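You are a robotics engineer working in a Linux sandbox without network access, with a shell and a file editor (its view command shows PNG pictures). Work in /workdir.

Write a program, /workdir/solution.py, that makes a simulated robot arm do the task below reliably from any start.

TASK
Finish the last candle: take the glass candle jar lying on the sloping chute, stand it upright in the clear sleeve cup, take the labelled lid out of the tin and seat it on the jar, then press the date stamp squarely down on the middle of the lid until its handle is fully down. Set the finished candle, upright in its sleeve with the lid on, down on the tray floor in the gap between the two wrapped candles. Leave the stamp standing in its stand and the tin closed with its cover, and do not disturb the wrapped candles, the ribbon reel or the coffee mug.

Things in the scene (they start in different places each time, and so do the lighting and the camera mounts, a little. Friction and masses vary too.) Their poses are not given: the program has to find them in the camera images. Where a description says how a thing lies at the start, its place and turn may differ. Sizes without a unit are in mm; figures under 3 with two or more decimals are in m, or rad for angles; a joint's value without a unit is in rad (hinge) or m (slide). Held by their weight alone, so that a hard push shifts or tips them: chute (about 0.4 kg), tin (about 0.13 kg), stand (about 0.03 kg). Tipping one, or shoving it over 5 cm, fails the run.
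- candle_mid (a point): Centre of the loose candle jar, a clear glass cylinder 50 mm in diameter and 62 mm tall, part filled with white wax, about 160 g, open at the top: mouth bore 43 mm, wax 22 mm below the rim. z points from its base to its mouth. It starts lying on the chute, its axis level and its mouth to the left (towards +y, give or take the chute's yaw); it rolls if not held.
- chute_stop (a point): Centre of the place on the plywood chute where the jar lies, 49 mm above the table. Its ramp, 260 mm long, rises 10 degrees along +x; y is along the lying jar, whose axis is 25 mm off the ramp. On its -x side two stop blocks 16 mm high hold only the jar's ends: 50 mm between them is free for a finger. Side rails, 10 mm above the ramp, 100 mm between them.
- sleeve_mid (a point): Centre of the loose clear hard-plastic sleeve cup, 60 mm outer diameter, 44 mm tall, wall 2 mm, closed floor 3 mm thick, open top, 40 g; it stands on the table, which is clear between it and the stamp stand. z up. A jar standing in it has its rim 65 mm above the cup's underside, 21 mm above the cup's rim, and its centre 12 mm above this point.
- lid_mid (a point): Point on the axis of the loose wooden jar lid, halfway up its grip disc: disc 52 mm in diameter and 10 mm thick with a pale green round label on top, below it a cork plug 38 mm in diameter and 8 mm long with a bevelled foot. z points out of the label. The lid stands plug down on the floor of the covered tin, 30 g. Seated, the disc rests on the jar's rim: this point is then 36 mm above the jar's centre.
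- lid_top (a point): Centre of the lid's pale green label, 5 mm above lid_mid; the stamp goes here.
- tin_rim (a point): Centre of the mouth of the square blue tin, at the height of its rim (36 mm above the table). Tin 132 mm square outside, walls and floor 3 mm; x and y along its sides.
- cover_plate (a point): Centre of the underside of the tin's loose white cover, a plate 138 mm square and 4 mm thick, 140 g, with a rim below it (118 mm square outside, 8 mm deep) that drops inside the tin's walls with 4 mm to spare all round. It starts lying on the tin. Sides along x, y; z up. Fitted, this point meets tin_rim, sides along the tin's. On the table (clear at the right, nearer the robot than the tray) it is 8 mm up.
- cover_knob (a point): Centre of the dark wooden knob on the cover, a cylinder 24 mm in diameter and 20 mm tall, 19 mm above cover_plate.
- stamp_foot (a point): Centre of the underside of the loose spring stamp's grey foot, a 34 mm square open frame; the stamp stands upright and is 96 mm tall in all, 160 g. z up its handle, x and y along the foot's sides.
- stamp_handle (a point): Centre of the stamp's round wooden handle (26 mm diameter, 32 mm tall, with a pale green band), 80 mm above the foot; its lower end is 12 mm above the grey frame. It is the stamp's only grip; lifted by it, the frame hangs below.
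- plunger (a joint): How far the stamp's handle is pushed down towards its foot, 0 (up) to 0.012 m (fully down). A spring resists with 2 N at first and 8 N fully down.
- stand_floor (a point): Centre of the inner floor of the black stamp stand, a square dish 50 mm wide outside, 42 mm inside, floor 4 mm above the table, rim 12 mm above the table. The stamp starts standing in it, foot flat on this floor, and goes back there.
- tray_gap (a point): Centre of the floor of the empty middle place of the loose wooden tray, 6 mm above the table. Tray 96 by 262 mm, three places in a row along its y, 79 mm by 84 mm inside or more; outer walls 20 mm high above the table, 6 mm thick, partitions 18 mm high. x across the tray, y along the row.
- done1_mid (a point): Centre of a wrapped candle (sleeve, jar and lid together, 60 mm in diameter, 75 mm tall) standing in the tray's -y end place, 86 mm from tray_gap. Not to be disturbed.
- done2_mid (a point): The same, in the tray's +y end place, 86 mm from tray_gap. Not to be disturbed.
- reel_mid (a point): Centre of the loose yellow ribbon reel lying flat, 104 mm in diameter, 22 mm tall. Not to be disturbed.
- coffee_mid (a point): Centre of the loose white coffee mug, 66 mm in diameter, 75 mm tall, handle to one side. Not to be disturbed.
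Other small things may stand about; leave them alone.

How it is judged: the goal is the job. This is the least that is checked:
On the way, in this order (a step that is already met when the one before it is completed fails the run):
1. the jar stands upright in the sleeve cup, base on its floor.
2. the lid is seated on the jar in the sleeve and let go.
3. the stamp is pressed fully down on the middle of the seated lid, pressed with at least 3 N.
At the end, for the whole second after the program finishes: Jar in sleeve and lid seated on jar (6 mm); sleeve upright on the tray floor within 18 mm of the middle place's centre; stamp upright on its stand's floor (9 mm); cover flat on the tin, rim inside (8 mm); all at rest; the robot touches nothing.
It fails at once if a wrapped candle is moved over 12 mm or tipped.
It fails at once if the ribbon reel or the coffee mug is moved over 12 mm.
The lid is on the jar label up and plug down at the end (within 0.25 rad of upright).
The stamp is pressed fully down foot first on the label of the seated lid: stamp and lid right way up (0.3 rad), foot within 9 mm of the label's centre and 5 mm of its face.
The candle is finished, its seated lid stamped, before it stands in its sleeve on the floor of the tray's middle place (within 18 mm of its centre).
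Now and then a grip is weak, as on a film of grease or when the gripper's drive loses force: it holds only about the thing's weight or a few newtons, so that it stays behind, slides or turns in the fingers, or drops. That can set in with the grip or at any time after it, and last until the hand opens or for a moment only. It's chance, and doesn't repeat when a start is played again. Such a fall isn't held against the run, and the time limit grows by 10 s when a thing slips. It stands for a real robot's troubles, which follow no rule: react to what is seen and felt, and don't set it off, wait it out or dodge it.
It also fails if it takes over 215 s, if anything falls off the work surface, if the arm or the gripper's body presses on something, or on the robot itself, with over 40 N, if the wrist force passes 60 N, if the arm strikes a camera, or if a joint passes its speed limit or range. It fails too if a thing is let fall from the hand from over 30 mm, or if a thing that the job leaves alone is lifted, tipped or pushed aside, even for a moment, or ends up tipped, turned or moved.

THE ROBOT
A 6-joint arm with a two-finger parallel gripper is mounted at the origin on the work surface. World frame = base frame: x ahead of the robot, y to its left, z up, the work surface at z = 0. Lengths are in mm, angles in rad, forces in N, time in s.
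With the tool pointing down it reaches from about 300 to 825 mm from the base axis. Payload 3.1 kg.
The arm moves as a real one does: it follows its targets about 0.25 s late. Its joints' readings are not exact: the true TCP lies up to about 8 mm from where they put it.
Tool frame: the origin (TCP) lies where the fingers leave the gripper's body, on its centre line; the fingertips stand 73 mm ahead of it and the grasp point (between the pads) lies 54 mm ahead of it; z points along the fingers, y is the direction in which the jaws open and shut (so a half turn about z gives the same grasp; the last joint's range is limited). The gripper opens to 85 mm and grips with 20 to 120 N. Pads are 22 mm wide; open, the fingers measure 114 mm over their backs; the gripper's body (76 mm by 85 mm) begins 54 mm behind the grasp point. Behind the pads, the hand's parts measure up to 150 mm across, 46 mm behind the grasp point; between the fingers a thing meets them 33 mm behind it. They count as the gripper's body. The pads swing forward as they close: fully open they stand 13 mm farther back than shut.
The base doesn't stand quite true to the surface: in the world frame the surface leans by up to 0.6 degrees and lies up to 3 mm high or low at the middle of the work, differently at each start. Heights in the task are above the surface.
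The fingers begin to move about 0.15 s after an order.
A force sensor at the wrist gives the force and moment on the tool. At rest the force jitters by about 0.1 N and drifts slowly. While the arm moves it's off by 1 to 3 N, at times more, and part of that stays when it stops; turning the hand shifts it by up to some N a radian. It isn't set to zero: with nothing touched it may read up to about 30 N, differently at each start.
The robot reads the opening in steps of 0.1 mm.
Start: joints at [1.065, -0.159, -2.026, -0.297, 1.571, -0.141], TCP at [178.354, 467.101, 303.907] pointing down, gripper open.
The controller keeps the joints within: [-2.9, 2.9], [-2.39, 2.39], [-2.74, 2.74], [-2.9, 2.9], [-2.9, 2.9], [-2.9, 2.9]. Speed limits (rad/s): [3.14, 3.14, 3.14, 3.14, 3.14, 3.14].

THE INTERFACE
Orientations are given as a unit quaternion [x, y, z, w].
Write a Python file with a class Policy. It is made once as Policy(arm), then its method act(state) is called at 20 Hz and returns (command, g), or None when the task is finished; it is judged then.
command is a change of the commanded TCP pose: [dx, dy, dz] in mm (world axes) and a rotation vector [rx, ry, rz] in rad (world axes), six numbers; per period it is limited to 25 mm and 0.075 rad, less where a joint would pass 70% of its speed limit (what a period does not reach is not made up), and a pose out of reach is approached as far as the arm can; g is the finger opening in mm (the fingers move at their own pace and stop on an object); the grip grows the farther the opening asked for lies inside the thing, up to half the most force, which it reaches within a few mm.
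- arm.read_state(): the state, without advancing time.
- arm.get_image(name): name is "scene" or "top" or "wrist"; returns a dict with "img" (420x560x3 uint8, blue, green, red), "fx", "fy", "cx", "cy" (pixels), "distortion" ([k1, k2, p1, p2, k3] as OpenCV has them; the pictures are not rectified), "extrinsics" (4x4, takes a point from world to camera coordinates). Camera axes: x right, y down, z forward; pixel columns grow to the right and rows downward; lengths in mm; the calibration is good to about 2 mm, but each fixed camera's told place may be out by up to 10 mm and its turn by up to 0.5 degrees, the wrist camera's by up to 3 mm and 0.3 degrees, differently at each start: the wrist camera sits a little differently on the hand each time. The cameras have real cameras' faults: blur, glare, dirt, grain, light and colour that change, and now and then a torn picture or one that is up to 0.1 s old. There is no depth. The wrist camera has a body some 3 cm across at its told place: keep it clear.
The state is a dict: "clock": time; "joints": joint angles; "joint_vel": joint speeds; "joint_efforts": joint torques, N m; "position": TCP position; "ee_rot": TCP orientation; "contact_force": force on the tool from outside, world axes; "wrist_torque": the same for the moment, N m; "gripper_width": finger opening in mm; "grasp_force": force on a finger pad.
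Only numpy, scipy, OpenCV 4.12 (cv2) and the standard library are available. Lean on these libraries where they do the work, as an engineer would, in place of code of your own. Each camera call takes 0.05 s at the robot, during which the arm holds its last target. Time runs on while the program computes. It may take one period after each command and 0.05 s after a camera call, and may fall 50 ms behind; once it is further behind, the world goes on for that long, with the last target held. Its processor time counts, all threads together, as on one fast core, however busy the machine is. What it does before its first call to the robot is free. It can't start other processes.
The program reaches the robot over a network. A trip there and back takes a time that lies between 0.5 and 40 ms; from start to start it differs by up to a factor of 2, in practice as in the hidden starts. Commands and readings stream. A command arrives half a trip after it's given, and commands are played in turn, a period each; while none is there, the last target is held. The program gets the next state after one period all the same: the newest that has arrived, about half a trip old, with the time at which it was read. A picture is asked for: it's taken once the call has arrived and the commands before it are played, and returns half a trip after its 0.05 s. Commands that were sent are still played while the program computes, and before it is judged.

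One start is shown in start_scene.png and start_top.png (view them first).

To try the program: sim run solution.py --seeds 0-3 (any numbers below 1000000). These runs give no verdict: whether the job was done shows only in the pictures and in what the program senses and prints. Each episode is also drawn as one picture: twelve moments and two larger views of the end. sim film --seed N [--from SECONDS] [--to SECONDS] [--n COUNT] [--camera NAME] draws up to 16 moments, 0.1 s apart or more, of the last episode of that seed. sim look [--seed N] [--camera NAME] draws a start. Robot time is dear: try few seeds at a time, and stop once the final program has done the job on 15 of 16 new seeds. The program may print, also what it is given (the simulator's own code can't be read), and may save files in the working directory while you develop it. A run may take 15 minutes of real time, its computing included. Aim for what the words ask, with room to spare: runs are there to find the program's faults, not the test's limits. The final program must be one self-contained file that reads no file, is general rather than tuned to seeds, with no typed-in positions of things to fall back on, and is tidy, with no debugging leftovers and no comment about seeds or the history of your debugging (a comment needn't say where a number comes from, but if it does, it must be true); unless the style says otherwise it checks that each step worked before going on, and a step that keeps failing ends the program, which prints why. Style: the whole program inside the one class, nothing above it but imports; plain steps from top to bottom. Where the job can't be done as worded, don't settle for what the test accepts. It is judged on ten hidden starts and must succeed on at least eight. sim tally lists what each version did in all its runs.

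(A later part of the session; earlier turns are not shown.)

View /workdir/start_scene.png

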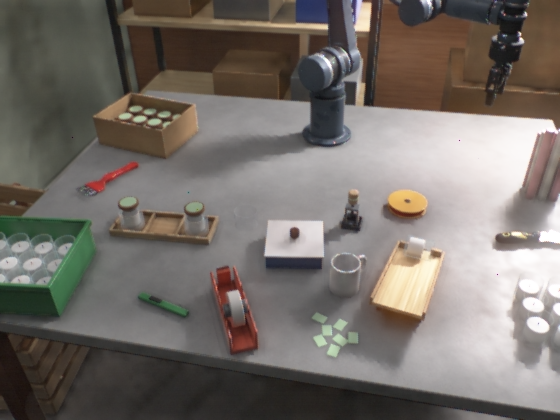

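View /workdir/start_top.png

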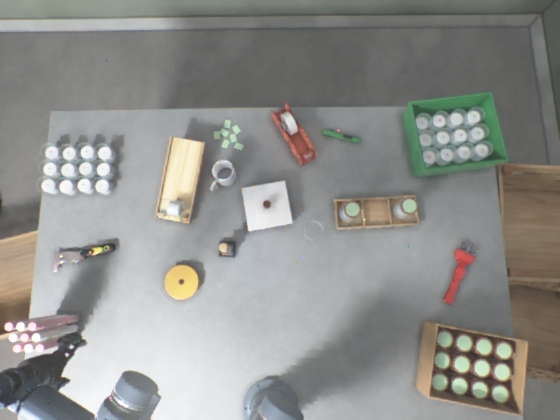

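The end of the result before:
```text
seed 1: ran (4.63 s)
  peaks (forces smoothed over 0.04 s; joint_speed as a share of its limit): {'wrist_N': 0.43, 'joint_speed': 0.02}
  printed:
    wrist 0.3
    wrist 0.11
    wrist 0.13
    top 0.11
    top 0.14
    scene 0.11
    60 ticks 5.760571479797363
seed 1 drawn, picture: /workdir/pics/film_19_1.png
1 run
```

```bash
cd /workdir/dev; cat > off.py <<'E'
from sheet import *
def V(f): return np.log(f['img'].astype('f4')+15),f['P']
L=np.ones(3)/3;W=np.array([-1,0,1.]);B=np.array([1.,0,0]);G=np.array([0,1.,-1])
def part(p,n,c,wall=0,signed=1):
    k=len(p);return np.c_[p,np.broadcast_to(n,(k,3)),np.tile(c,(k,1)),np.broadcast_to(wall,k),np.full(k,signed)]
def ring(r,z,c,n=32,**o):
    a=np.arange(n)*2*np.pi/n;d=np.c_[np.cos(a),np.sin(a),0*a];return part(r*d+[0,0,z],d,c,**o)
def line(a,b,n,c,k=10,**o): return part(np.linspace(a,b,k),n,c,**o)
def sides(x0,x1,y,z,c,**o): return np.vstack([line((x0,s*y,z),(x1,s*y,z),(0,s,0),c,**o) for s in(1,-1)])
def rect(x,y,z,c,**o): return np.vstack([sides(-.9*x,.9*x,y,z,c,**o)]+[line((s*x,-.9*y,z),(s*x,.9*y,z),(s,0,0),c,**o) for s in(1,-1)])
def endf(x,r,z,out,c,**o):
    y=np.linspace(-.85,.85,10)*r;up=np.sqrt(r*r-y*y);return part(np.c_[np.full(10,x),y,z+up],(out,0,0),c,wall=2*up,**o)
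class Arm:
    def __init__(s,p): s.p=p;s.i=0
    def get_image(s,n): s.i+=1; return s.p[2][s.i%3]
    def read_state(s): return s.p[3]
def p2views():
    out=[]
    for f in sorted(glob.glob('data/p2_*')):
        log,pics=load(f);D={}
        for p in pics:
            if p[1]!='wrist': continue
            S.arm=Arm(p)
            if p[0]=='fingers': S.calibrate_wrist_camera()
            v=S.photo('wrist');D[p[0]]=dict(img=np.uint8(np.clip(np.exp(v[0])-15,0,255)),P=v[1],guess=p[4],t=0)
        out.append(D)
    return out
def allfits(pat='r_'): return [(fn[7:-4],f) for fn in sorted(glob.glob('data/%s*'%pat)) for f in load(fn)[1]]
E
cat > t4.py <<'E'
from off import *
D=p2views();F=allfits('r_218')
st=[(d['stamp'],np.r_[d['stamp']['guess'][:2],z,d['stamp']['guess'][3]]) for d,z in zip(D,(-2,-5,0,-2))]+[(d['stamp2'],np.r_[d['stamp']['guess'][:2],z,d['stamp']['guess'][3]]) for d,z in zip(D,(-2,-5,0,-2))]+[(f,f['guess']) for r,f in F if f['name']=='stand']
T=[]
S.outlines['s']=[rect(25,25,12,-L/.1,wall=12),rect(21,21,12,-L/.1)]
S.outlines['fr']=[ring(12.7,96,W/.15,wall=31),rect(15,15,52,L/.05,signed=0)]
for f,g in st:
    h,qh=S.fit(V(f),'stamp',g+[0,0,4,0],(20,20,0,0))
    p,q=S.fit(V(f),'s',g,(24,24,0,.2));print(p,round(q,2),'handle',(h-p)[:2],round(qh,2));T.append(tile(dict(f,score=q),p,'s'))
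cv2.imwrite('a.png',grid(T,6))
print('heights')
for r,f in F:
    if f['held'] or isinstance(f['span'][0],str) or f['score']<.3: continue
    n=f['name']
    if n in('sleeve','jar','lid'):
        p,q=S.fit(V(f),n,f['pose'],(4,4,10,0));print(r,n,p,'z-prior %.1f'%f['pose'][2],round(q,2))
    elif n in S.LARGE: print(r,n,f['pose'])
E
python3 t4.py
```

View /workdir/dev/a.png

```text
[433.75  -45.674  -2.      0.143] 0.34 handle [-1.528 -2.893] 0.5
[399.046 128.312  -5.      0.223] 0.49 handle [1.511 0.334] 0.48
[ 506.296 -125.368    0.       0.385] 0.46 handle [0.732 0.527] 0.49
[466.104 -75.169  -2.     -0.154] 0.34 handle [ 3.036 -0.827] 0.51
[433.465 -46.522  -2.      0.163] 0.4 handle [-1.056 -1.684] 0.48
[398.803 128.111  -5.      0.238] 0.42 handle [1.355 0.365] 0.49
[ 506.618 -124.706    0.       0.393] 0.43 handle [0.741 0.534] 0.47
[465.931 -75.775  -2.     -0.146] 0.54 handle [ 3.265 -0.662] 0.46
[ 506.558 -124.891    0.999    0.42 ] 0.43 handle [0.926 1.066] 0.45
[449.755 -72.694  -1.883  -0.195] 0.26 handle [19.508 -3.297] 0.51
[452.238 -71.699  -1.71   -0.156] 0.45 handle [13.869  3.57 ] 0.03
[438.617 -70.278  -1.787  -0.136] 0.34 handle [8.675 0.076] 0.04
[436.418 -76.501  -1.803  -0.195] 0.24 handle [ 7.446 -3.948] 0.05
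heights
218028_319 sleeve [421.799  73.008   0.388   0.   ] z-prior 0.0 0.54
218028_319 cover [645.413  25.413  29.599  -0.238]
218028_319 cover [ 416.569 -306.825   -0.539   -0.237]
218028_319 tray [ 607.211 -294.812    0.505    0.057]
218028_319 chute [575.286 292.363   4.802  -0.236]
218028_319 jar [413.497 192.927   2.771   1.571] z-prior 3.3 0.54
218028_319 sleeve [421.966  72.543  -0.655   0.   ] z-prior 2.5 0.53
218028_319 jar [413.736 192.782   2.313   1.571] z-prior 3.3 0.53
218028_319 jar [421.781  74.207   8.303   0.   ] z-prior 5.5 0.41
218028_319 tin [644.679  25.556   0.892  -0.238]
218028_319 lid [651.415  25.876   5.471  -0.238] z-prior 3.9 0.68
218028_319 lid [423.762  74.58   56.856   0.   ] z-prior 59.5 0.56
218456_58 sleeve [424.706 148.754  -0.683   0.   ] z-prior 0.0 0.75
218456_58 cover [590.64   24.748  26.184   0.031]
218456_58 cover [ 426.175 -209.993    0.033    0.031]
218456_58 tray [ 636.571 -241.003    0.747   -0.161]
218456_58 chute [590.372 319.366  -6.36    0.172]
218456_58 sleeve [425.004 148.849  -0.368   0.   ] z-prior -4.3 0.75
218456_58 jar [368.451  39.912   0.511   0.   ] z-prior -3.1 0.58
218456_58 jar [425.637 147.945  -1.158   0.   ] z-prior -1.3 0.5
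218456_58 sleeve [426.319 149.149  -0.14    0.   ] z-prior -4.3 0.59
218456_58 tin [589.805  23.459  -3.893   0.031]
218456_58 lid [584.274  22.195   1.629   0.031] z-prior -0.9 0.66
218456_58 lid [425.872 148.882  55.15    0.   ] z-prior 52.7 0.58
218456_58 lid [425.881 148.836  55.082   0.   ] z-prior 55.2 0.58
218456_59 sleeve [409.15  133.349  -2.957   0.   ] z-prior 0.0 0.64
218456_59 cover [565.424 -12.014  24.997  -0.169]
218456_59 cover [ 441.054 -325.377   -5.411   -0.168]
218456_59 tray [ 628.682 -278.857   -2.64     0.191]
218456_59 chute [564.787 268.109  -6.33   -0.162]
218456_59 sleeve [409.623 133.118  -2.993   0.   ] z-prior -7.4 0.63
218456_59 jar [371.211 405.498   0.234   0.   ] z-prior -9.1 0.51
218456_59 sleeve [409.473 133.286  -2.996   0.   ] z-prior -7.4 0.61
218456_59 sleeve [409.554 133.155  -2.949   0.   ] z-prior -7.4 0.62
218456_59 sleeve [409.631 133.261  -2.867   0.   ] z-prior -7.4 0.62
```

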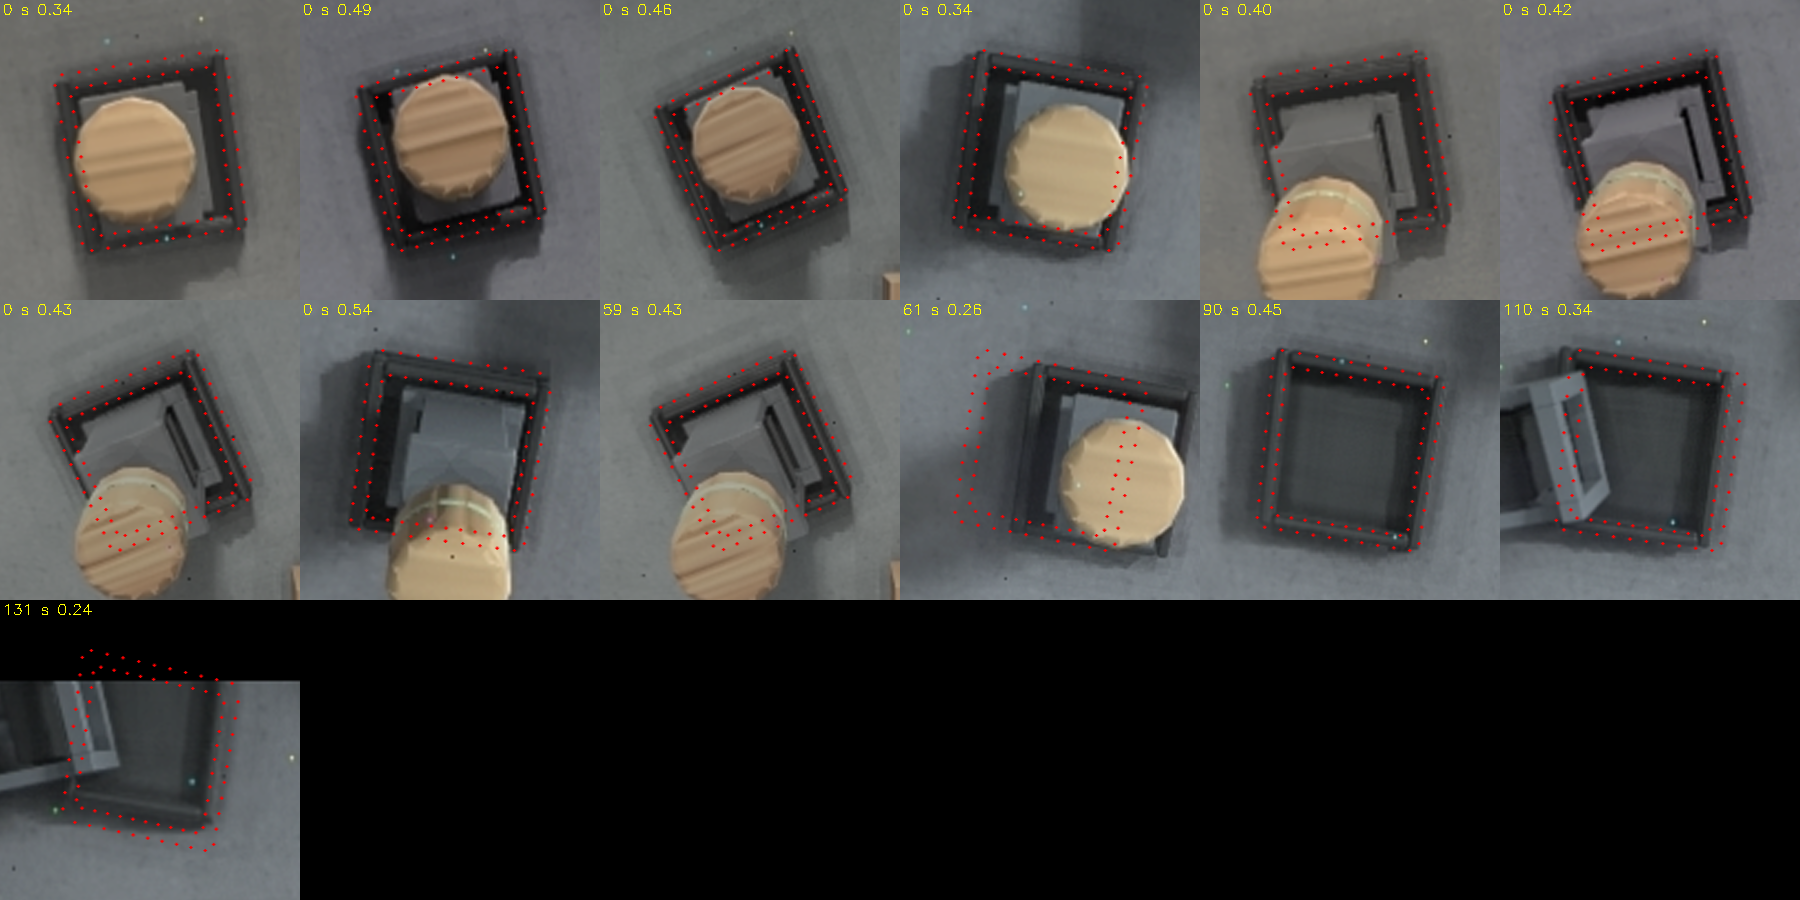

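```bash
cd /workdir; cat > solution.py <<'E'
import cv2
import numpy as np
from scipy.interpolate import RBFInterpolator
from scipy.optimize import minimize
from scipy.spatial import KDTree
from scipy.spatial.transform import Rotation


class Policy:
    """Finishes the last candle.

    Lengths are in mm. A thing's pose is [x, y, z, yaw] of the middle of its underside; a lying
    thing's yaw points to its top. The hand's pose is [x, y, z, yaw, roll, lean] of the point where
    the shut fingertips meet. Methods that take time are generators of commands. A failed check
    raises RuntimeError, and the step is tried again from a fresh look.
    """

    PERIOD = 0.05
    TRIES = 4
    TIP = 73.0              # from the TCP to the shut fingertips
    OPEN = 85.0
    YAW = np.pi / 2         # the hand's usual turn: jaws along x, camera to the left
    LEAN = np.pi / 4        # of the hand before and after it swings a lying thing upright
    LOOK_HEIGHT = 130.0     # of the fingertips, clear of everything on the table
    HEADROOM = 18.0         # under a carried thing
    TOUCH_FORCE = 3.0
    PRESS_FORCE = 12.0      # more than the stamp's spring and weight together
    STROKE = 12.0
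    RAMP = np.radians(10)
    SLIDE = 4.0             # a thing that moves farther in the fingers has slipped
    MATCH = 0.28            # least outline score that counts as seeing a thing

    # half length, half width, height
    SIZE = {"jar": (25, 25, 62), "lying jar": (31, 25, 50), "sleeve": (30, 30, 44),
            "lid": (26, 26, 18), "candle": (30, 30, 75), "cover": (69, 69, 37),
            "tin": (66, 66, 36), "stamp": (17, 17, 96), "lying stamp": (80, 17, 34),
            "stand": (25, 25, 12), "tray": (48, 131, 20), "chute": (130, 56, 40),
            "reel": (52, 52, 22)}
    # width between the pads, height of the fingertips above the underside, extra opening
    GRIP = {"jar": (50, 47, 20), "lying jar": (50, 14, 26), "lid": (52, 10, 12),
            "cover": (24, 17, 24), "stamp": (26, 72, 24), "lying stamp": (26, 6, 26),
            "candle": (60, 32, 18)}
    # from where a lying thing is gripped to its underside
    HANG = {"jar": 31, "stamp": 80}
    # what a thing may stand on, and how far its underside then is above that one's
    SEATS = {"jar": {"sleeve": 3, "chute": 24}, "lying jar": {"chute": 24},
             "lid": {"jar": 54, "tin": 3}, "cover": {"tin": 28},
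             "stamp": {"stand": 4, "lid": 18}, "candle": {"tray": 6}}
    # for outlines that are not round, the turn after which they look the same
    SYMMETRY = {"cover": np.pi / 2, "tin": np.pi / 2, "stand": np.pi / 2,
                "stamp in stand": np.pi / 2, "tray": np.pi, "chute": 2 * np.pi,
                "lying jar": 2 * np.pi, "lying stamp": 2 * np.pi}
    # where the hand stands to look at a large thing, from its usual place right above it
    VIEWPOINT = {"tray": (0, 0, 70), "chute": (-50, 0, 30)}

    def __init__(self, arm):
        self.arm = arm
        self.state = None
        self.hand = None                    # commanded pose
        self.home = None                    # where the hand is out of the top camera's way
        self.opening = self.OPEN
        self.outlines = self.make_outlines()
        self.camera_fix = np.eye(4)
        self.pose = {}                      # where each thing is believed to be
        self.lost = set()                   # things that got away and may lie anywhere
        self.table_points = []
        self.clutter = None
        self.held = None                    # name of the thing in the hand
        self.in_hand = None                 # its frame in the tool frame
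        self.first_hold = None              # finger opening, outline shift and score when gripped
        self.steps = self.job()

    def act(self, state):
        self.state = state
        return next(self.steps, None)

    # ------------------------------------------------------------------ the job

    def job(self):
        self.hand = self.measured_hand()
        self.home = np.r_[self.hand[:4], 0, 0]
        try:
            for step in (self.survey, self.open_tin, self.put_jar_in_sleeve, self.seat_lid,
                         self.stamp_lid, self.return_stamp, self.close_tin,
                         self.put_candle_in_tray):
                yield from self.attempt(step)
            print("The candle is finished.")
        except RuntimeError as why:
            print(f"Giving up: {why}")

    def attempt(self, step):
        for _ in range(self.TRIES):
            try:
                yield from step()
                return
            except RuntimeError as why:
                print(f"{self.state['clock']:.0f} s, {step.__name__}: {why}")
            yield from self.free_hand()
        raise RuntimeError(f"{step.__name__} failed {self.TRIES} times")

    def survey(self):
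        if self.pose:
            yield from self.go_to(self.home)
        self.pose = {}
        self.calibrate_wrist_camera()
        top = self.photo("top")
        for name, outline, height, turn in (("cover", "cover", 28, 0.8), ("tray", "tray", 0, 0.6),
                                            ("chute", "chute", 0, 0.6), ("reel", "reel", 0, 0),
                                            ("stand", "stamp in stand", 0, 0.8)):
            rough = self.scan_table(top, outline, [height], turn)[0][0]
            self.pose[name], score = self.fit(top, outline, rough, (6, 6, 0, 0.15 * turn))
            if score < self.MATCH:
                raise RuntimeError(f"the top camera does not show the {name}")
        self.pose["tin"] = self.pose["cover"] - [0, 0, 28, 0]
        self.pose["stamp"] = self.seat_on("stamp", "stand")
        self.clutter = self.find_clutter(top)
        yield from self.search_table(top, ["sleeve"])

    def open_tin(self):
        yield from self.locate("cover")
        if self.apart("cover", "tin") < 190:
            spot = self.free_spot("cover", self.frame(self.pose["tray"]) @ [-200, -30, 0, 1])
            yield from self.pick("cover")
            yield from self.place(np.r_[spot, self.held_pose()[3]])
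            yield from self.locate("cover")
        if self.apart("cover", "tin") < 190:
            raise RuntimeError("the cover is still at the tin")

    def put_jar_in_sleeve(self):
        if "jar" not in self.pose and "lying jar" not in self.pose:
            yield from self.find_jar_on_chute()
            yield from self.stand_up("jar")
        yield from self.locate_upright("jar")
        view = yield from self.locate("sleeve")
        if self.apart("jar", "sleeve") > 6:
            yield from self.locate("jar")
            yield from self.pick("jar")
            yield from self.place(self.seat_on("jar", "sleeve"), depth=41)
            view = yield from self.locate("jar")
        if not self.measure(view, "sleeve", self.pose["sleeve"]) or self.apart("jar", "sleeve") > 6:
            raise RuntimeError("the jar is not in the sleeve")

    def seat_lid(self):
        if "lid" not in self.pose:
            yield from self.locate("tin")
            self.pose["lid"] = self.seat_on("lid", "tin")
        else:
            yield from self.locate("lid")
            if self.apart("lid", "jar") > 40:
                yield from self.locate("jar")
        yield from self.locate("lid")
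        yield from self.pick("lid")
        seat = self.seat_on("lid", "jar")
        yield from self.place(seat, depth=8)
        view = yield from self.locate("lid")
        height = self.fit(view, "lid", self.pose["lid"], (3, 3, 9, 0))[0][2]
        if self.apart("lid", "jar") > 4.5 or abs(height - seat[2]) > 5:
            raise RuntimeError("the lid is not seated on the jar")

    def stamp_lid(self):
        yield from self.pick_stamp()
        label = np.r_[self.seat_on("stamp", "lid")[:3], self.held_pose()[3]]
        if np.isinf((yield from self.carry(label))):
            raise RuntimeError("the stamp is askew in the fingers")
        touching = self.hand_for(label)
        yield from self.move(touching + [0, 0, 5, 0, 0, 0], speed=40, tolerance=1)
        force = yield from self.descend(touching[2] - self.STROKE, self.PRESS_FORCE, spare=8, give=3)
        stroke = touching[2] - self.measured_hand()[2]
        yield from self.move(touching + [0, 0, 10, 0, 0, 0], speed=60)
        slide = yield from self.check_hold()
        if force < self.PRESS_FORCE or stroke < self.STROKE - 4 or abs(slide) > self.SLIDE:
            yield from self.place(self.seat_on("stamp", "stand"), depth=8)
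            raise RuntimeError(f"poor press: {force:.0f} N over {stroke:.0f} mm, slid {slide:.0f} mm")

    def return_stamp(self):
        if not self.held:
            yield from self.pick_stamp()
        yield from self.place(self.seat_on("stamp", "stand"), depth=8)
        view = yield from self.locate("stamp")
        self.measure(view, "stand", self.pose["stand"], span=8)
        if self.apart("stamp", "stand") > 7:
            raise RuntimeError("the stamp is not in its stand")

    def close_tin(self):
        yield from self.locate("cover")
        if self.apart("cover", "tin") > 170:
            yield from self.locate("tin")
            yield from self.locate("cover")
        yield from self.pick("cover")
        seat = self.seat_on("cover", "tin")
        yield from self.place(seat, depth=8)
        yield from self.locate("cover")
        if self.apart("cover", "tin") > 6.5 or self.pose["cover"][2] - seat[2] > 3:
            raise RuntimeError("the cover does not lie flat on the tin")

    def put_candle_in_tray(self):
        if "candle" not in self.pose:
            self.pose["candle"] = self.pose.pop("sleeve")
            del self.pose["jar"], self.pose["lid"]
        yield from self.locate("tray")
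        yield from self.locate("candle")
        yield from self.pick("candle")
        yield from self.place(self.seat_on("candle", "tray"), depth=14)
        yield from self.locate("candle")
        if self.apart("candle", "tray") > 13:
            raise RuntimeError("the candle is not in the tray's middle place")

    # ------------------------------------------------------------------ handling

    def find_jar_on_chute(self):
        view = yield from self.locate("chute")
        chute = self.pose["chute"]
        stop = np.r_[(self.frame(chute) @ [-97, 0, 24, 1])[:3], chute[3] + np.pi / 2]
        pose, score = self.fit(view, "lying jar", stop, (3, 8, 0, 0))
        if score < 0.5 * self.MATCH:
            raise RuntimeError("the jar is not on the chute")
        self.pose["lying jar"] = np.r_[np.clip(pose[:2], stop[:2] - [3, 8], stop[:2] + [3, 8]), stop[2:]]

    def pick_stamp(self):
        view = yield from self.locate_upright("stamp")
        if self.apart("stamp", "stand") < 25:
            self.measure(view, "stand", np.r_[self.pose["stamp"][:2], self.pose["stand"][2:]], span=6)
            self.pose["stamp"][2:] = self.seat_on("stamp", "stand")[2:]
        else:
            yield from self.locate("stand")
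            yield from self.locate("stamp")
        yield from self.pick("stamp")

    def locate_upright(self, name):
        """Locates a thing, and stands it up first if it is lying."""
        lying = "lying " + name
        view = yield from self.locate(name)
        if lying in self.pose:
            pose = self.pose[lying]
            if self.seat_under(lying, pose)[0] == "table" or abs(self.wrap(pose[3] - self.YAW)) > 0.6:
                # The leaning hand needs room, and the thing's top to the left.
                spot = self.free_spot(lying, pose, hand_side=1)
                yield from self.pick(lying)
                yield from self.place(np.r_[spot, self.YAW])
                view = yield from self.locate(name)
        if lying in self.pose and abs(self.wrap(self.pose[lying][3] - self.YAW)) <= 0.6:
            yield from self.stand_up(name)
            view = yield from self.locate(name)
        if lying in self.pose:
            raise RuntimeError(f"the {name} is still lying")
        return view

    def stand_up(self, name):
        """Grips a lying thing with the hand leaning towards its top, and swings it upright."""
        lying = "lying " + name
        pose, hang = self.pose[lying], self.HANG[name]
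        width, _, extra = self.GRIP[lying]
        axis = pose[:3] + [0, 0, self.SIZE[lying][1]]
        yaw = self.YAW + self.wrap(pose[3] - self.YAW)
        roll = -self.RAMP if self.seat_under(lying, pose)[0] == "chute" else 0
        grip = np.r_[axis, yaw, roll, -self.LEAN]
        ahead = np.r_[self.rotation(grip).apply([0, 0, 1]), 0, 0, 0]
        grip += (7 + self.setback(width)) * ahead
        above = grip - 45 * ahead
        self.opening = width + extra
        yield from self.move(np.r_[above[:2], self.hand[2], above[3:]], tolerance=20)
        yield from self.move(above, speed=200)
        yield from self.move(grip, speed=80, tolerance=1.5)

        standing = np.eye(4)
        standing[:3, :3] = Rotation.from_euler("ZXY", [yaw, roll, np.pi / 2]).as_matrix()
        standing[:3, 3] = axis - hang * standing[:3, 2]
        yield from self.grasp(lying, standing, name)
        spot = self.free_spot(name, self.pose["sleeve" if name == "jar" else "stand"], hand_side=-1)
        height = max(grip[2] + 20, self.height_under(pose[None, :2], hang + 30)[0]) + hang
        yield from self.move(np.r_[grip[:2], height, grip[3:]], speed=120, tolerance=20)
        yield from self.move(np.r_[grip[:2], height, self.YAW, 0, self.LEAN], tolerance=None)
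        yield from self.place(np.r_[spot, 0])

    def pick(self, name):
        """Grips a thing from straight above."""
        if name not in self.pose:
            raise RuntimeError(f"the {name} has fallen over")
        pose = self.pose[name]
        width, tips, extra = self.GRIP[name]
        self.opening = width + extra
        if name.startswith("lying"):    # jaws across it, as far as the last joint can turn
            bearing = np.arctan2(pose[1], pose[0])
            yaw = pose[3] = bearing + np.clip(self.wrap(pose[3] - bearing + 0.2) - 0.2, -2.95, 2.6)
        else:
            yaw = self.roomy_yaw(name)
            if name not in ("cover", "stamp"):  # a round thing is as turned as the hand takes it
                pose[3] = yaw - self.YAW
        grip = np.r_[pose[:2], pose[2] + tips + self.setback(width) * -1, yaw, 0, 0]
        above = np.r_[pose[:2], max(pose[2] + self.SIZE[name][2] + 12, 50), yaw, 0, 0]
        if np.abs(self.hand - above)[[0, 1, 3]] @ [1, 1, 100] > 25:
            yield from self.move(np.r_[above[:2], self.hand[2], above[3:]], tolerance=10)
        yield from self.move(above, speed=200, tolerance=8)
        yield from self.move(grip, speed=80, tolerance=0.7)
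        yield from self.grasp(name, self.frame(pose), name)

    def grasp(self, name, frame, held_as):
        """Shuts the fingers on a thing, lifts it a little and makes sure that it came along."""
        width = self.GRIP[name][0]
        yield from self.set_fingers(width - 14)
        if not -8 < self.state["gripper_width"] - width < 4:
            self.lost.add(name)
            raise RuntimeError(f"the fingers missed the {name}")
        pose = self.pose.pop(name)
        self.in_hand = np.linalg.inv(self.tool_frame()) @ frame
        self.in_hand[1, 3] = 0      # the jaws centre it
        self.first_hold = (self.state["gripper_width"], *self.see_in_hand(held_as, 9))
        self.held = held_as

        height = self.hand[2]
        yield from self.move(self.hand + [0, 0, 12, 0, 0, 0], speed=60, tolerance=None)
        if abs((yield from self.check_hold())) > self.SLIDE:
            yield from self.descend(height, self.TOUCH_FORCE, spare=0)
            yield from self.release(name, pose)
            self.lost.add(name)
            raise RuntimeError(f"the {name} slides in the fingers")

    def check_hold(self):
        """Looks at the held thing and returns how far it slid down: infinite if it is not made out."""
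        yield from self.settle(speed=0.05)
        _, first_drop, first_score = self.first_hold
        drop, score = self.see_in_hand(self.held, 24)
        if score < 0.55 * first_score:
            return np.inf
        slide = drop - first_drop
        if abs(slide) > 2.5 and not self.leaning():
            self.in_hand = self.in_hand @ self.frame([0, 0, -slide, 0])
        return slide

    def see_in_hand(self, name, span):
        """How far below its supposed place in the hand the thing is seen, and the score."""
        image, projection = self.photo("wrist")
        view = image, projection @ self.tool_frame() @ self.in_hand
        if self.leaning():      # the camera looks along the thing's axis, and sees it move across
            shift, score = self.fit(view, name + " end on", np.zeros(4), (0.7 * span, 2, 0, 0))
            return shift[0], score
        shift, score = self.fit(view, name, np.zeros(4), (0, 0, span, 0))
        return -shift[2], score

    def carry(self, goal, depth=0):
        """Takes the held thing to above the goal, no higher than the things on the way demand.

        Returns how far it slid meanwhile.
        """
        start, end = self.hand, self.hand_for(goal)
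        hang = end[2] - goal[2]
        path = np.linspace(start, end, 2 + int(np.hypot(*(end - start)[:2]) / 10))
        track = path[:, :2]
        floor = self.height_under(track, np.hypot(*self.SIZE[self.held][:2]) + 20)
        if self.leaning():      # the hand is wider than the thing, but only higher up
            floor = np.maximum(floor, self.height_under(track - [0, 70], 70) - hang)
        else:
            floor = np.maximum(floor, self.height_under(track, 90) - hang - 55)
        floor[0] = max(floor[0], start[2] - hang - self.HEADROOM)
        floor[-1] = max(floor[-1], goal[2] + depth)
        gaps = np.linalg.norm(track[:, None] - track, axis=2)
        path[:, 2] = (floor - gaps).max(axis=1) + self.HEADROOM + hang
        yield from self.move(*path, speed=170, tolerance=10)
        return (yield from self.check_hold())

    def place(self, goal, depth=0):
        """Sets the held thing down by touch; it has to sink `depth` past a rim to get there."""
        name = self.held
        slide = yield from self.carry(goal, depth)
        if depth and np.isinf(slide):
            raise RuntimeError(f"the {name} is askew in the fingers")
        end = self.hand_for(goal)
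        start = depth + 6 if depth else self.HEADROOM
        yield from self.move(end + [0, 0, start, 0, 0, 0], speed=100, tolerance=0.8)
        yield from self.descend(end[2], self.TOUCH_FORCE)
        short = self.measured_hand()[2] - end[2]
        if depth and short > depth / 2 - (name == "stamp"):     # the stamp's spring gives a little
            yield from self.move(self.hand + [0, 0, 10, 0, 0, 0], speed=60)
            raise RuntimeError(f"the {name} stops {short:.0f} mm short of its place")
        yield from self.release(name, goal)

    def release(self, name, pose):
        self.held = None
        self.pose[name] = np.array(pose)
        yield from self.set_fingers(self.GRIP[name][0] + self.GRIP[name][2])

    def free_hand(self):
        """After a failure: sets down on bare table whatever is still held, and opens the fingers."""
        if self.held:
            name, pose = self.held, self.held_pose()
            try:
                yield from self.place(np.r_[self.free_spot(name, pose, -self.leaning()), pose[3]])
            except RuntimeError as why:
                print(f"While setting it aside: {why}")
            self.lost.add(name)
        yield from self.set_fingers(self.opening + 20)

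    def held_pose(self):
        frame = self.tool_frame() @ self.in_hand
        return np.r_[frame[:3, 3], self.yaw_of(frame)]

    def hand_for(self, goal):
        """The hand pose that brings the held thing to the goal."""
        hand = np.r_[0, 0, 0, self.YAW, 0, self.LEAN * self.leaning()]
        if not self.leaning():
            yaw = self.yaw_of(self.rotation(hand).as_matrix() @ self.in_hand[:3, :3])
            hand[3] += self.wrap(goal[3] - yaw, np.pi / 2 if self.held in ("cover", "stamp") else np.pi)
        hand[:3] = goal[:3] - self.rotation(hand).apply(self.in_hand[:3, 3] - [0, 0, self.TIP])
        return hand

    # ------------------------------------------------------------------ moving

    def tick(self, hand=None):
        """One period: commands the hand to this pose, and notices when a held thing is gone."""
        hand = self.hand if hand is None else hand
        before, after = self.rotation(self.hand), self.rotation(hand)
        swing = after.apply([0, 0, self.TIP]) - before.apply([0, 0, self.TIP])
        change = np.r_[hand[:3] - self.hand[:3] - swing, (after * before.inv()).as_rotvec()]
        self.hand = hand
        yield change, self.opening
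        if self.held and self.state["gripper_width"] < self.first_hold[0] - 6:
            name, pose = self.held, self.held_pose()
            self.held = None
            self.pose[name] = np.r_[pose[:2], self.seat_under(name, pose)[1], pose[3]]
            self.lost.add(name)
            raise RuntimeError(f"the {name} slipped out of the fingers")

    def move(self, *poses, speed=300, tolerance=3):
        """Moves smoothly along the poses and waits until the arm is within `tolerance` of the last."""
        path = np.array([self.hand, *poses])
        reach = np.hypot(path[:, 0], path[:, 1]).min()
        speed = min(speed, max(100, 1.3 * (reach - 215)))   # near the base the joints turn fast
        legs = np.diff(path, axis=0)
        times = np.maximum(np.linalg.norm(legs[:, :3], axis=1) / speed,
                           np.linalg.norm(legs[:, 3:], axis=1) / 0.9)
        times = np.r_[0, np.cumsum(times)]
        count = int(max(times[-1], min(0.35, 3 * times[-1])) / self.PERIOD) + 1
        for share in np.linspace(0, 1, count + 1)[1:]:
            time = times[-1] * share ** 2 * (3 - 2 * share)
            yield from self.tick(np.array([np.interp(time, times, axis) for axis in path.T]))
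        for _ in range(20 if tolerance else 0):
            if self.lag() < tolerance:
                break
            yield from self.tick()

    def wait(self, seconds):
        for _ in range(round(seconds / self.PERIOD)):
            yield from self.tick()

    def settle(self, speed=0.012):
        yield from self.wait(0.2)
        for _ in range(26):
            if np.abs(self.state["joint_vel"]).max() < speed:
                break
            yield from self.tick()

    def go_to(self, hand):
        """Backs the empty hand out, takes it over everything to `hand` and comes to rest there."""
        track = np.linspace(self.hand, hand)[:, :2]
        height = max(self.LOOK_HEIGHT, self.height_under(track, 90).max() + 25)
        if self.leaning():
            back = np.r_[self.rotation(self.hand).apply([0, 0, -50]), 0, 0, 0]
            yield from self.move(self.hand + back, speed=120, tolerance=None)
        if self.hand[2] < height - 10:
            yield from self.move(np.r_[self.hand[:2], height, self.hand[3:]], speed=220, tolerance=25)
        self.opening = self.OPEN
        for _ in range(2):
            yield from self.move(np.r_[hand[:2], max(hand[2], height), hand[3:]], tolerance=None)
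            yield from self.settle()
            if self.lag() < 3:
                break
            # The controller's target is not where it was thought to be: take it from the arm at rest.
            yield from self.wait(0.6)
            self.hand = self.measured_hand()

    def descend(self, expected, force, spare=12, give=0.5):
        """Goes down until something pushes back with `force`, at most `spare` below the expected height.

        The springy arm is left commanded `give` below where it was stopped. Returns the force then felt.
        """
        free = self.state["contact_force"][2]
        while self.hand[2] > expected - spare:
            speed = 20 if self.hand[2] > expected + 4 else 10
            yield from self.tick(self.hand - [0, 0, speed * self.PERIOD, 0, 0, 0])
            if self.state["contact_force"][2] - free > force:
                yield from self.tick(np.r_[self.hand[:2], self.measured_hand()[2] - give, self.hand[3:]])
                yield from self.wait(0.3)
                if self.state["contact_force"][2] - free > 0.6 * force:
                    break
        else:
            yield from self.wait(0.3)
        return self.state["contact_force"][2] - free

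    def set_fingers(self, opening):
        self.opening = min(opening, self.OPEN)
        yield from self.wait(0.3)
        for _ in range(20):
            before = self.state["gripper_width"]
            yield from self.wait(0.1)
            if abs(self.state["gripper_width"] - before) < 0.3:
                break

    def tool_frame(self):
        frame = np.eye(4)
        frame[:3, :3] = Rotation.from_quat(self.state["ee_rot"]).as_matrix()
        frame[:3, 3] = self.state["position"]
        return frame

    def measured_hand(self):
        yaw, roll, lean = Rotation.from_quat(self.state["ee_rot"]).as_euler("ZXZ") * 0 + self.angles()
        return np.r_[(self.tool_frame() @ [0, 0, self.TIP, 1])[:3], yaw, roll, lean]

    def lag(self):
        return np.linalg.norm((self.measured_hand() - self.hand)[:3])

    def leaning(self):
        return int(abs(self.hand[5]) > 0.1)

    # ------------------------------------------------------------------ what stands where

    def apart(self, one, other):
        if one not in self.pose:
            return np.inf
        return np.hypot(*(self.pose[one] - self.pose[other])[:2])

    def table_height(self, points):
        """The table's height at each point, as the arm's readings have it."""
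        if not self.table_points:
            return np.zeros(len(points))
        known = np.array(self.table_points)
        return RBFInterpolator(known[:, :2], known[:, 2], kernel="linear", smoothing=10)(points[:, :2])

    def seat_on(self, name, base):
        return self.pose[base] + [0, 0, self.SEATS[name][base], 0]

    def seat_under(self, name, pose):
        """What the thing would stand on at this place, and at what height."""
        for base in self.SEATS.get(name, ()):
            if base in self.pose and self.distance_to(self.box(base), pose[:2]) == 0:
                return base, self.seat_on(name, base)[2]
        return "table", self.table_height(pose[None])[0]

    def box(self, name, x=0, y=0, size=None):
        """[x, y, yaw, half length, half width, top] of a thing, or of a part of it at (x, y)."""
        length, width, height = size or self.SIZE[name]
        centre = self.frame(self.pose[name]) @ [x, y, height, 1]
        return np.r_[centre[:2], self.pose[name][3], length, width, centre[2]]

    def wrapped_candles(self):
        return [self.box("tray", 0, y, (30, 30, 81)) for y in (86, -86)]

    def obstacles(self, but=()):
        high_end = self.box("chute", 50, 0, (80, 56, 76))
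        return [self.box(name) for name in self.pose if name not in but] + [high_end] + self.wrapped_candles()

    def distance_to(self, box, points):
        local = (points - box[:2]) @ self.frame([0, 0, 0, box[2]])[:2, :2]
        return np.linalg.norm(np.maximum(np.abs(local) - box[3:5], 0), axis=-1)

    def height_under(self, points, radius):
        """The top of the highest thing within `radius` of each point."""
        heights = self.table_height(points)
        for box in self.obstacles():
            heights = np.where(self.distance_to(box, points) < radius, np.maximum(heights, box[5]), heights)
        return heights

    def free_spot(self, name, near, hand_side=0):
        """The bare table point nearest to `near` with room for the thing and the hand.

        A leaning hand needs room on its side too: 1 is to the left, -1 to the right.
        """
        points, bare = self.clutter
        boxes = self.obstacles([name])
        room = np.min([bare + 15] + [self.distance_to(box, points) for box in boxes], axis=0)
        lack = np.maximum(max(np.hypot(*self.SIZE[name][:2]) + 25, 75) - room, 0)
        for box in boxes if hand_side else ():
            for out, height in ((50, 30), (90, 50), (150, 60)):
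                if box[5] > height:
                    lack = np.maximum(lack, 75 - self.distance_to(box, points + [0, hand_side * out]))
        reach = np.hypot(*points.T)
        awkward = (reach < 370) | (reach > 720) | (hand_side * points[:, 1] < -280)
        spot = points[np.argmin(np.linalg.norm(points - near[:2], axis=1) + 20 * lack + 1e4 * awkward)]
        return np.r_[spot, self.table_height(spot[None])]

    def roomy_yaw(self, name):
        """The turn of the hand, close to its usual one, that leaves the fingers most room."""
        pose = self.pose[name]
        walls = [self.box("tin", x, y, (66 - abs(x), 66 - abs(y), 36))
                 for x, y in ((64.5, 0), (-64.5, 0), (0, 64.5), (0, -64.5))]
        turns = np.linspace(-1.6, 0.8, 25)
        poses = np.c_[np.tile(pose[:3], (len(turns), 1)), turns]
        room = np.full(len(turns), 8.0)
        for out, up in ((self.opening / 2 + 14, 0), (75, 55)):     # the fingers' backs, the knuckles
            corners = self.placed([(x, y, 0) for x in (out, -out) for y in (-11, 0, 11)], poses)
            for box in self.obstacles([name, "tin"]) + walls:
                if box[5] > pose[2] + self.GRIP[name][1] + up:
                    room = np.minimum(room, self.distance_to(box, corners[..., :2]).min(axis=1))
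        return self.YAW + turns[np.argmax(room - np.abs(turns))]

    # ------------------------------------------------------------------ finding things

    def look_at(self, name, pose):
        """Takes a wrist picture from above the pose."""
        height = max(self.LOOK_HEIGHT, pose[2] + self.SIZE[name][2] + 40)
        place = np.r_[pose[:2], height] + self.VIEWPOINT.get(name, 0)
        reach = np.hypot(*place[:2])
        place[:2] *= np.clip(reach, 330, 780) / reach
        yield from self.go_to(np.r_[place, self.YAW, 0, 0])
        return self.photo("wrist")

    def locate(self, name):
        """Measures where a thing is, looking farther and farther from where it should be.

        A thing that has fallen over is noted as "lying <name>". Returns the view that shows it.
        """
        forms = [form for form in (name, "lying " + name) if form in self.SIZE]
        known = next(form for form in forms if form in self.pose)
        guess = self.pose[known]
        view = yield from self.look_at(known, guess)
        if known not in self.lost and self.measure(view, known, guess):
            return view
        del self.pose[known]
        try:
            form, pose = self.best_in_view(view, forms, guess)
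            if pose is not None:
                view = yield from self.look_at(form, pose)
            if pose is None or not self.measure(view, form, pose):
                yield from self.go_to(self.home)
                view = yield from self.search_table(self.photo("top"), forms)
        except RuntimeError:
            self.pose[known] = guess
            raise
        if "stamp" == name in self.pose:    # its round handle does not show how it is turned
            self.pose[name][3] = guess[3]
        self.lost.discard(known)
        return view

    def search_table(self, top, forms):
        """Goes through the likeliest places in the top picture with the wrist camera."""
        found = [(*match, form) for form in forms for match in self.scan_table(
            top, "sleeve from afar" if form == "sleeve" else form, self.seat_heights(form))]
        for pose, _, form in sorted(found, key=lambda entry: -entry[1])[:4]:
            view = yield from self.look_at(form, pose)
            form, pose = self.best_in_view(view, forms, pose)
            if pose is not None:
                view = yield from self.look_at(form, pose)
                if self.measure(view, form, pose):
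                    return view
        raise RuntimeError(f"the {forms[0]} is nowhere to be seen")

    def best_in_view(self, view, forms, near):
        """The form and pose that fit a wrist picture best anywhere in it; no pose if none fits."""
        best = (0.8 * self.MATCH, None, None)
        for form in forms:
            turn = self.SYMMETRY.get(form, 0) / 2
            for rough, _ in self.scan(view, form, near, (140, 120, turn), 3, self.seat_heights(form))[:2]:
                pose, score = self.fit(view, form, rough, (3, 3, 4, 0.1 * turn))
                if score > best[0]:
                    best = (score, form, pose)
        return best[1:]

    def seat_heights(self, name):
        """The heights, well apart, at which a thing may stand."""
        seats = self.SEATS.get(name, {})
        return [0] + [self.seat_on(name, base)[2] for base in seats if base in self.pose and seats[base] > 10]

    def measure(self, view, name, guess, span=24):
        """Notes the thing's pose if the picture shows it near the guess."""
        base, height = self.seat_under(name, guess)
        sized = name in ("cover", "tray", "chute", "sleeve")    # its size in the picture gives its height
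        pose, score = self.fit(view, name, np.r_[guess[:2], height, guess[3]],
                               (span, span, 10 * sized, 0.25 * (name in self.SYMMETRY)))
        if score < self.MATCH:
            return False
        if sized and name != "chute" and (base == "table" or not self.pose["tin"][2]):
            self.table_points.append(pose[:3] - [0, 0, self.SEATS.get(name, {}).get(base, 0)])
        self.pose[name] = pose
        return True

    def scan_table(self, top, name, heights, turn=None):
        step = 3 if name == "sleeve from afar" else 8 if self.extent(name) > 50 else 5
        turn = self.SYMMETRY.get(name, 0) / 2 if turn is None else turn
        return self.scan(top, name, (520, 0), (270, 480, turn), step, heights)

    def scan(self, view, name, centre, span, step, heights):
        """The best matches, well apart, over a wide area: a list of (pose, score)."""
        steps = (step, step, 1, 1.5 * step / self.extent(name))
        poses = np.vstack([self.grid([*centre[:2], height, 0], (*span[:2], 0, span[2]), steps)
                           for height in heights])
        if self.clutter is not None and name != "tray":
            taken = self.obstacles(["jar"]) if name.startswith("sleeve") else self.wrapped_candles()
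            poses = poses[np.all([self.distance_to(box, poses[:, :2]) > 10 for box in taken], axis=0)]
        if name == "sleeve from afar":
            points, bare = self.clutter
            poses = poses[bare[KDTree(points).query(poses[:, :2])[1]] > 30]
        scores = self.scorer(view, name, poses.mean(axis=0), step / 2)(poses)
        found = []
        for _ in range(4):
            best = poses[scores.argmax()]
            found.append((best, scores.max()))
            scores[np.hypot(*(poses - best)[:, :2].T) < 80] = -1
        return found

    def fit(self, view, name, guess, span):
        """The best pose within about `span` of the guess, and its score; a span of 0 holds that part fixed."""
        step = 3 if self.extent(name) > 90 else 1.5
        steps = np.array([step, step, 2 * step, 1.5 * step / self.extent(name)])
        poses = self.grid(guess, span, steps)
        start = poses[self.scorer(view, name, guess, step / 1.8)(poses).argmax()]
        score = self.scorer(view, name, start, 0)
        axes = np.diag(steps)[np.nonzero(span)] / 2
        simplex = np.vstack([np.zeros(len(axes)), np.eye(len(axes))])
        best = minimize(lambda u: -score((start + u @ axes)[None])[0], simplex[0], method="Nelder-Mead",
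                        options={"initial_simplex": simplex, "xatol": 0.05, "fatol": 1e-3})
        return start + best.x @ axes, -best.fun

    def scorer(self, view, name, near, blur):
        """A function that rates poses from 0 to 1 by the contrast across every part of an outline."""
        image, projection = view
        parts = self.outlines[name]
        point, normal, colour, wall, signed = np.split(np.vstack(parts), [3, 6, 9, 10], axis=1)
        ends = np.cumsum([0] + [len(part) for part in parts])
        camera = np.linalg.solve(projection[:, :3], -projection[:, 3])
        focal = np.linalg.norm(np.cross(projection[0, :3], projection[2, :3]))
        pixel = projection[2] @ [*(near[:3] + point.mean(axis=0)), 1] / focal
        blur = max(blur, 0.9 * pixel)
        image = cv2.GaussianBlur(image, (0, 0), blur / pixel)
        sides = np.vstack([point - 1.3 * blur * normal, point + 1.3 * blur * normal])

        def rate(poses):
            points = self.placed(sides, poses)
            # Where a solid's wall faces the camera, its outline is the wall's lower edge.
            eye = camera[:2] - poses[:, :2]
            cos, sin = np.cos(poses[:, 3]), np.sin(poses[:, 3])
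            eye = np.c_[cos * eye[:, 0] + sin * eye[:, 1], cos * eye[:, 1] - sin * eye[:, 0]]
            facing = eye @ normal[:, :2].T > (point * normal).sum(axis=1)
            points[..., 2] -= np.tile(facing * wall.T, 2)
            pixels = cv2.perspectiveTransform(points, projection)
            seen = cv2.remap(image, pixels, None, cv2.INTER_LINEAR, borderValue=(np.nan,) * 3)
            inside, outside = np.split(seen, 2, axis=1)
            contrast = np.nan_to_num(np.einsum("pec,ec->pe", inside - outside, np.float32(colour)))
            contrast = np.where(signed.T > 0, contrast, np.abs(contrast))
            shares = np.add.reduceat(contrast / (1 + np.abs(contrast)), ends[:-1], axis=1) / np.diff(ends)
            return np.maximum(shares, 0.01).prod(axis=1) ** (1 / len(parts))

        return lambda poses: np.concatenate([rate(poses[i:i + 1000]) for i in range(0, len(poses), 1000)])

    def extent(self, name):
        return np.hypot(*np.vstack(self.outlines[name])[:, :2].T).max()

    def find_clutter(self, top):
        """Points all over the table, and how far each is from any edge in the top picture."""
        image, projection = top
        x, y = np.mgrid[200:800:5, -550:550:5]
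        pixels = cv2.perspectiveTransform(np.float32(np.dstack([x, y, 0 * x])), projection)
        table = cv2.medianBlur(cv2.remap(image, pixels, None, cv2.INTER_LINEAR), 3)
        edges = cv2.morphologyEx(table, cv2.MORPH_GRADIENT, np.ones((3, 3))).max(axis=2) > 0.25
        bare = 5 * cv2.distanceTransform(np.uint8(~edges), cv2.DIST_L2, 5)
        return np.c_[x.ravel(), y.ravel()], bare.ravel()

    # ------------------------------------------------------------------ cameras

    def photo(self, camera):
        """A view: the logarithm of the rectified median of three pictures, and its projection matrix."""
        shots = [self.arm.get_image(camera) for _ in range(3)]
        self.state = self.arm.read_state()
        a, b, c = (shot["img"] for shot in shots)
        median = np.maximum(np.minimum(a, b), np.minimum(np.maximum(a, b), c))
        shot = shots[-1]
        matrix = np.array([[shot["fx"], 0, shot["cx"]], [0, shot["fy"], shot["cy"]], [0, 0, 1]])
        image = cv2.undistort(np.float32(median), matrix, np.array(shot["distortion"]))
        extrinsics = np.array(shot["extrinsics"])
        if camera == "wrist":
            extrinsics = self.camera_fix @ extrinsics
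        return np.log(image + 15), matrix @ extrinsics[:3]

    def calibrate_wrist_camera(self):
        """Finds how the camera is shifted on the hand from where it sees the open fingers."""
        self.camera_fix = np.eye(4)
        image, projection = self.photo("wrist")
        shift, score = self.fit((image, projection @ self.tool_frame()), "fingers", np.zeros(4), (6, 6, 6, 0))
        if score < self.MATCH:
            raise RuntimeError("the wrist camera does not show the fingers")
        told = np.array(self.arm.get_image("wrist")["extrinsics"]) @ self.tool_frame()
        self.camera_fix = told @ self.frame(shift) @ np.linalg.inv(told)

    def make_outlines(self):
        """For each thing, the parts of its outline in its own frame, sized as the cameras show them.

        A part has a row per point: its place, the outward normal, weights that turn the step in log
        blue, green and red across it into a contrast, the height of the wall below it, and whether
        the sign of that contrast counts.
        """
        light, blue = np.ones(3) / 3, np.array([1.0, 0, 0])
        warm, green = np.array([-1.0, 0, 1]), np.array([0, 1.0, -1])

        def part(points, normals, colour, wall=0, signed=True):
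            count = len(points)
            return np.c_[points, np.broadcast_to(normals, (count, 3)), np.tile(colour, (count, 1)),
                         np.broadcast_to(wall, count), np.full(count, signed)]

        def ring(radius, z, colour, y=0, count=32, **options):
            angles = np.linspace(0, 2 * np.pi, count, endpoint=False)
            out = np.c_[np.cos(angles), np.sin(angles), 0 * angles]
            return part(radius * out + [0, y, z], out, colour, **options)

        def line(start, end, normal, colour, count=10, **options):
            return part(np.linspace(start, end, count), normal, colour, **options)

        def sides(x0, x1, y, z, colour, **options):
            return np.vstack([line((x0, s * y, z), (x1, s * y, z), (0, s, 0), colour, **options)
                              for s in (1, -1)])

        def rectangle(x, y, z, colour, **options):
            ends = [line((s * x, -0.9 * y, z), (s * x, 0.9 * y, z), (s, 0, 0), colour, **options)
                    for s in (1, -1)]
            return np.vstack([sides(-0.9 * x, 0.9 * x, y, z, colour, **options), *ends])

        def arcs(x0, x1, radius, z, colour, solid=True):
            """The two ends of a lying cylinder."""
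            y = np.linspace(-0.8, 0.8, 8) * radius
            up = np.sqrt(radius ** 2 - y ** 2)
            return np.vstack([part(np.c_[np.full(8, x), y, z + up], (out, 0, 0), colour, wall=2 * up * solid)
                              for x, out in ((x0, -1), (x1, 1))])

        def finger(side):
            y, dark = 0.3 + side * 42.7, -light / 0.2
            return np.vstack([line((-8.7, y, 57), (7.3, y, 57), (0, -side, 0), dark),
                              line((-11.7, y, 35), (-11.7, y, 53), (0, -side, 0), dark),
                              line((10.3, y + side * 2, 57), (10.3, y + side * 6, 57), (1, 0, 0), dark)])

        def lid(z):
            return [ring(21.5, z, -warm / 0.15), ring(25.5, z, warm / 0.15, wall=10)]

        handle = ring(12.7, 96, warm / 0.15, wall=31)
        stand = rectangle(25, 25, 12, -light / 0.1, wall=12)
        rim = np.vstack([ring(25, 62, light / 0.03), ring(21.5, 62, -light / 0.03)])
        wick = ring(1.2, 44, -light / 0.15, count=8)
        wood, rise = warm / 0.1, 245 * np.tan(self.RAMP)
        rails = [line((-125, s * 55.4, 29.4), (120, s * 55.4, 29.4 + rise), (0, s, 0), wood, 24) for s in (1, -1)]
        stops = [line((-130, s * 30, 30), (-130, s * 53, 30), (-1, 0, 0), wood) for s in (1, -1)]
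        return {
            "fingers": [finger(1), finger(-1)],
            "cover": [rectangle(69, 69, 12, blue / 0.1, wall=4)],
            "tin": [rectangle(66, 66, 36, -warm / 0.15, wall=36)],
            "tray": [rectangle(48, 131, 20, wood, wall=20),
                     np.vstack([ring(21.5, 81, green / 0.05, y=y, count=16) for y in (86, -86)])],
            "chute": [np.vstack(rails), np.vstack([line((128, -50, 66), (128, 50, 66), (1, 0, 0), wood), *stops])],
            "reel": [ring(52, 22, warm / 0.2, wall=22), ring(8, 22, -light / 0.1, count=12)],
            "sleeve": [ring(30, 44, light / 0.02, count=48), ring(28, 44, -light / 0.02, count=48)],
            "sleeve from afar": [ring(32, 22, -light / 0.02), ring(26, 22, light / 0.02)],
            "jar": [ring(20.6, 40, light / 0.1, wall=31), rim, wick],
            "jar end on": [ring(20.6, 40, light / 0.1, signed=False), wick],
            "lying jar": [sides(-20, 7, 20.6, 25, blue / 0.1), arcs(-22, 9, 20.6, 25, blue / 0.1),
                          sides(12, 29, 25, 25, light / 0.03, signed=False),
                          sides(12, 15, 1, 25, -light / 0.1, count=4)],
            "lid": lid(18),
            "candle": lid(75),
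            "stand": [stand, rectangle(21, 21, 12, -light / 0.1)],
            "stamp": [handle],
            "stamp end on": [handle],
            "stamp in stand": [stand, handle],
            "lying stamp": [np.vstack([sides(-14, 14, 12.7, 17, warm / 0.15), arcs(-16, 16, 12.7, 17, warm / 0.15)]),
                            arcs(-1.5, 1.5, 12.7, 17, green / 0.05, solid=False),
                            sides(-77, -31, 16, 33, light / 0.08, wall=32, signed=False)],
        }

    # ------------------------------------------------------------------ geometry

    @staticmethod
    def rotation(hand):
        return Rotation.from_euler("ZXY", [hand[3], np.pi + hand[4], hand[5]])

    @staticmethod
    def frame(pose):
        cos, sin = np.cos(pose[3]), np.sin(pose[3])
        return np.array([[cos, -sin, 0, pose[0]], [sin, cos, 0, pose[1]], [0, 0, 1, pose[2]], [0, 0, 0, 1]])

    @staticmethod
    def yaw_of(frame):
        return np.arctan2(frame[1, 0], frame[0, 0])

    @staticmethod
    def wrap(angle, period=2 * np.pi):
        return (angle + period / 2) % period - period / 2

    @staticmethod
    def setback(opening):
        """How far the fingertips stand back from where they are when shut."""
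        return 57 - np.sqrt(57 ** 2 - (opening / 2 - 6) ** 2)

    @staticmethod
    def placed(points, poses):
        """The points moved to each of the poses."""
        x, y, z = np.float32(points).T
        dx, dy, dz, yaw = np.float32(poses).T[:, :, None]
        cos, sin = np.cos(yaw), np.sin(yaw)
        return np.stack([cos * x - sin * y + dx, sin * x + cos * y + dy, z + dz], axis=-1)

    @staticmethod
    def grid(centre, span, steps):
        axes = [middle + step * np.arange(-round(half / step), round(half / step) + 1)
                for middle, half, step in zip(centre, span, steps)]
        return np.stack(np.meshgrid(*axes), axis=-1).reshape(-1, 4)
E
cd dev; python3 - <<'E'
from ed import Ed
e=Ed()
e.fn('measured_hand','''
    def measured_hand(self):
        flipped = Rotation.from_quat(self.state["ee_rot"]) * Rotation.from_euler("x", np.pi)
        yaw, roll, lean = flipped.as_euler("ZXY")
        return np.r_[(self.tool_frame() @ [0, 0, self.TIP, 1])[:3], yaw, roll, -lean]
''')
e.rep('tips + self.setback(width) * -1','tips - self.setback(width)')
e.rep('''        if sized and name != "chute" and (base == "table" or not self.pose["tin"][2]):
            self.table_points.append(pose[:3] - [0, 0, self.SEATS.get(name, {}).get(base, 0)])
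''','''        if name == "sleeve" and "jar" not in self.pose or name == "tray":
            self.table_points.append(pose[:3])
''')
e.rep('''        yield from self.locate("cover")
        if self.apart("cover", "tin") < 190:
            spot''','''        yield from self.locate("cover")
        if "cover" not in self.handled:
            self.table_points.append(self.pose["cover"][:3] - [0, 0, 28])
        if self.apart("cover", "tin") < 190:
            spot''')
e.save()
E
```

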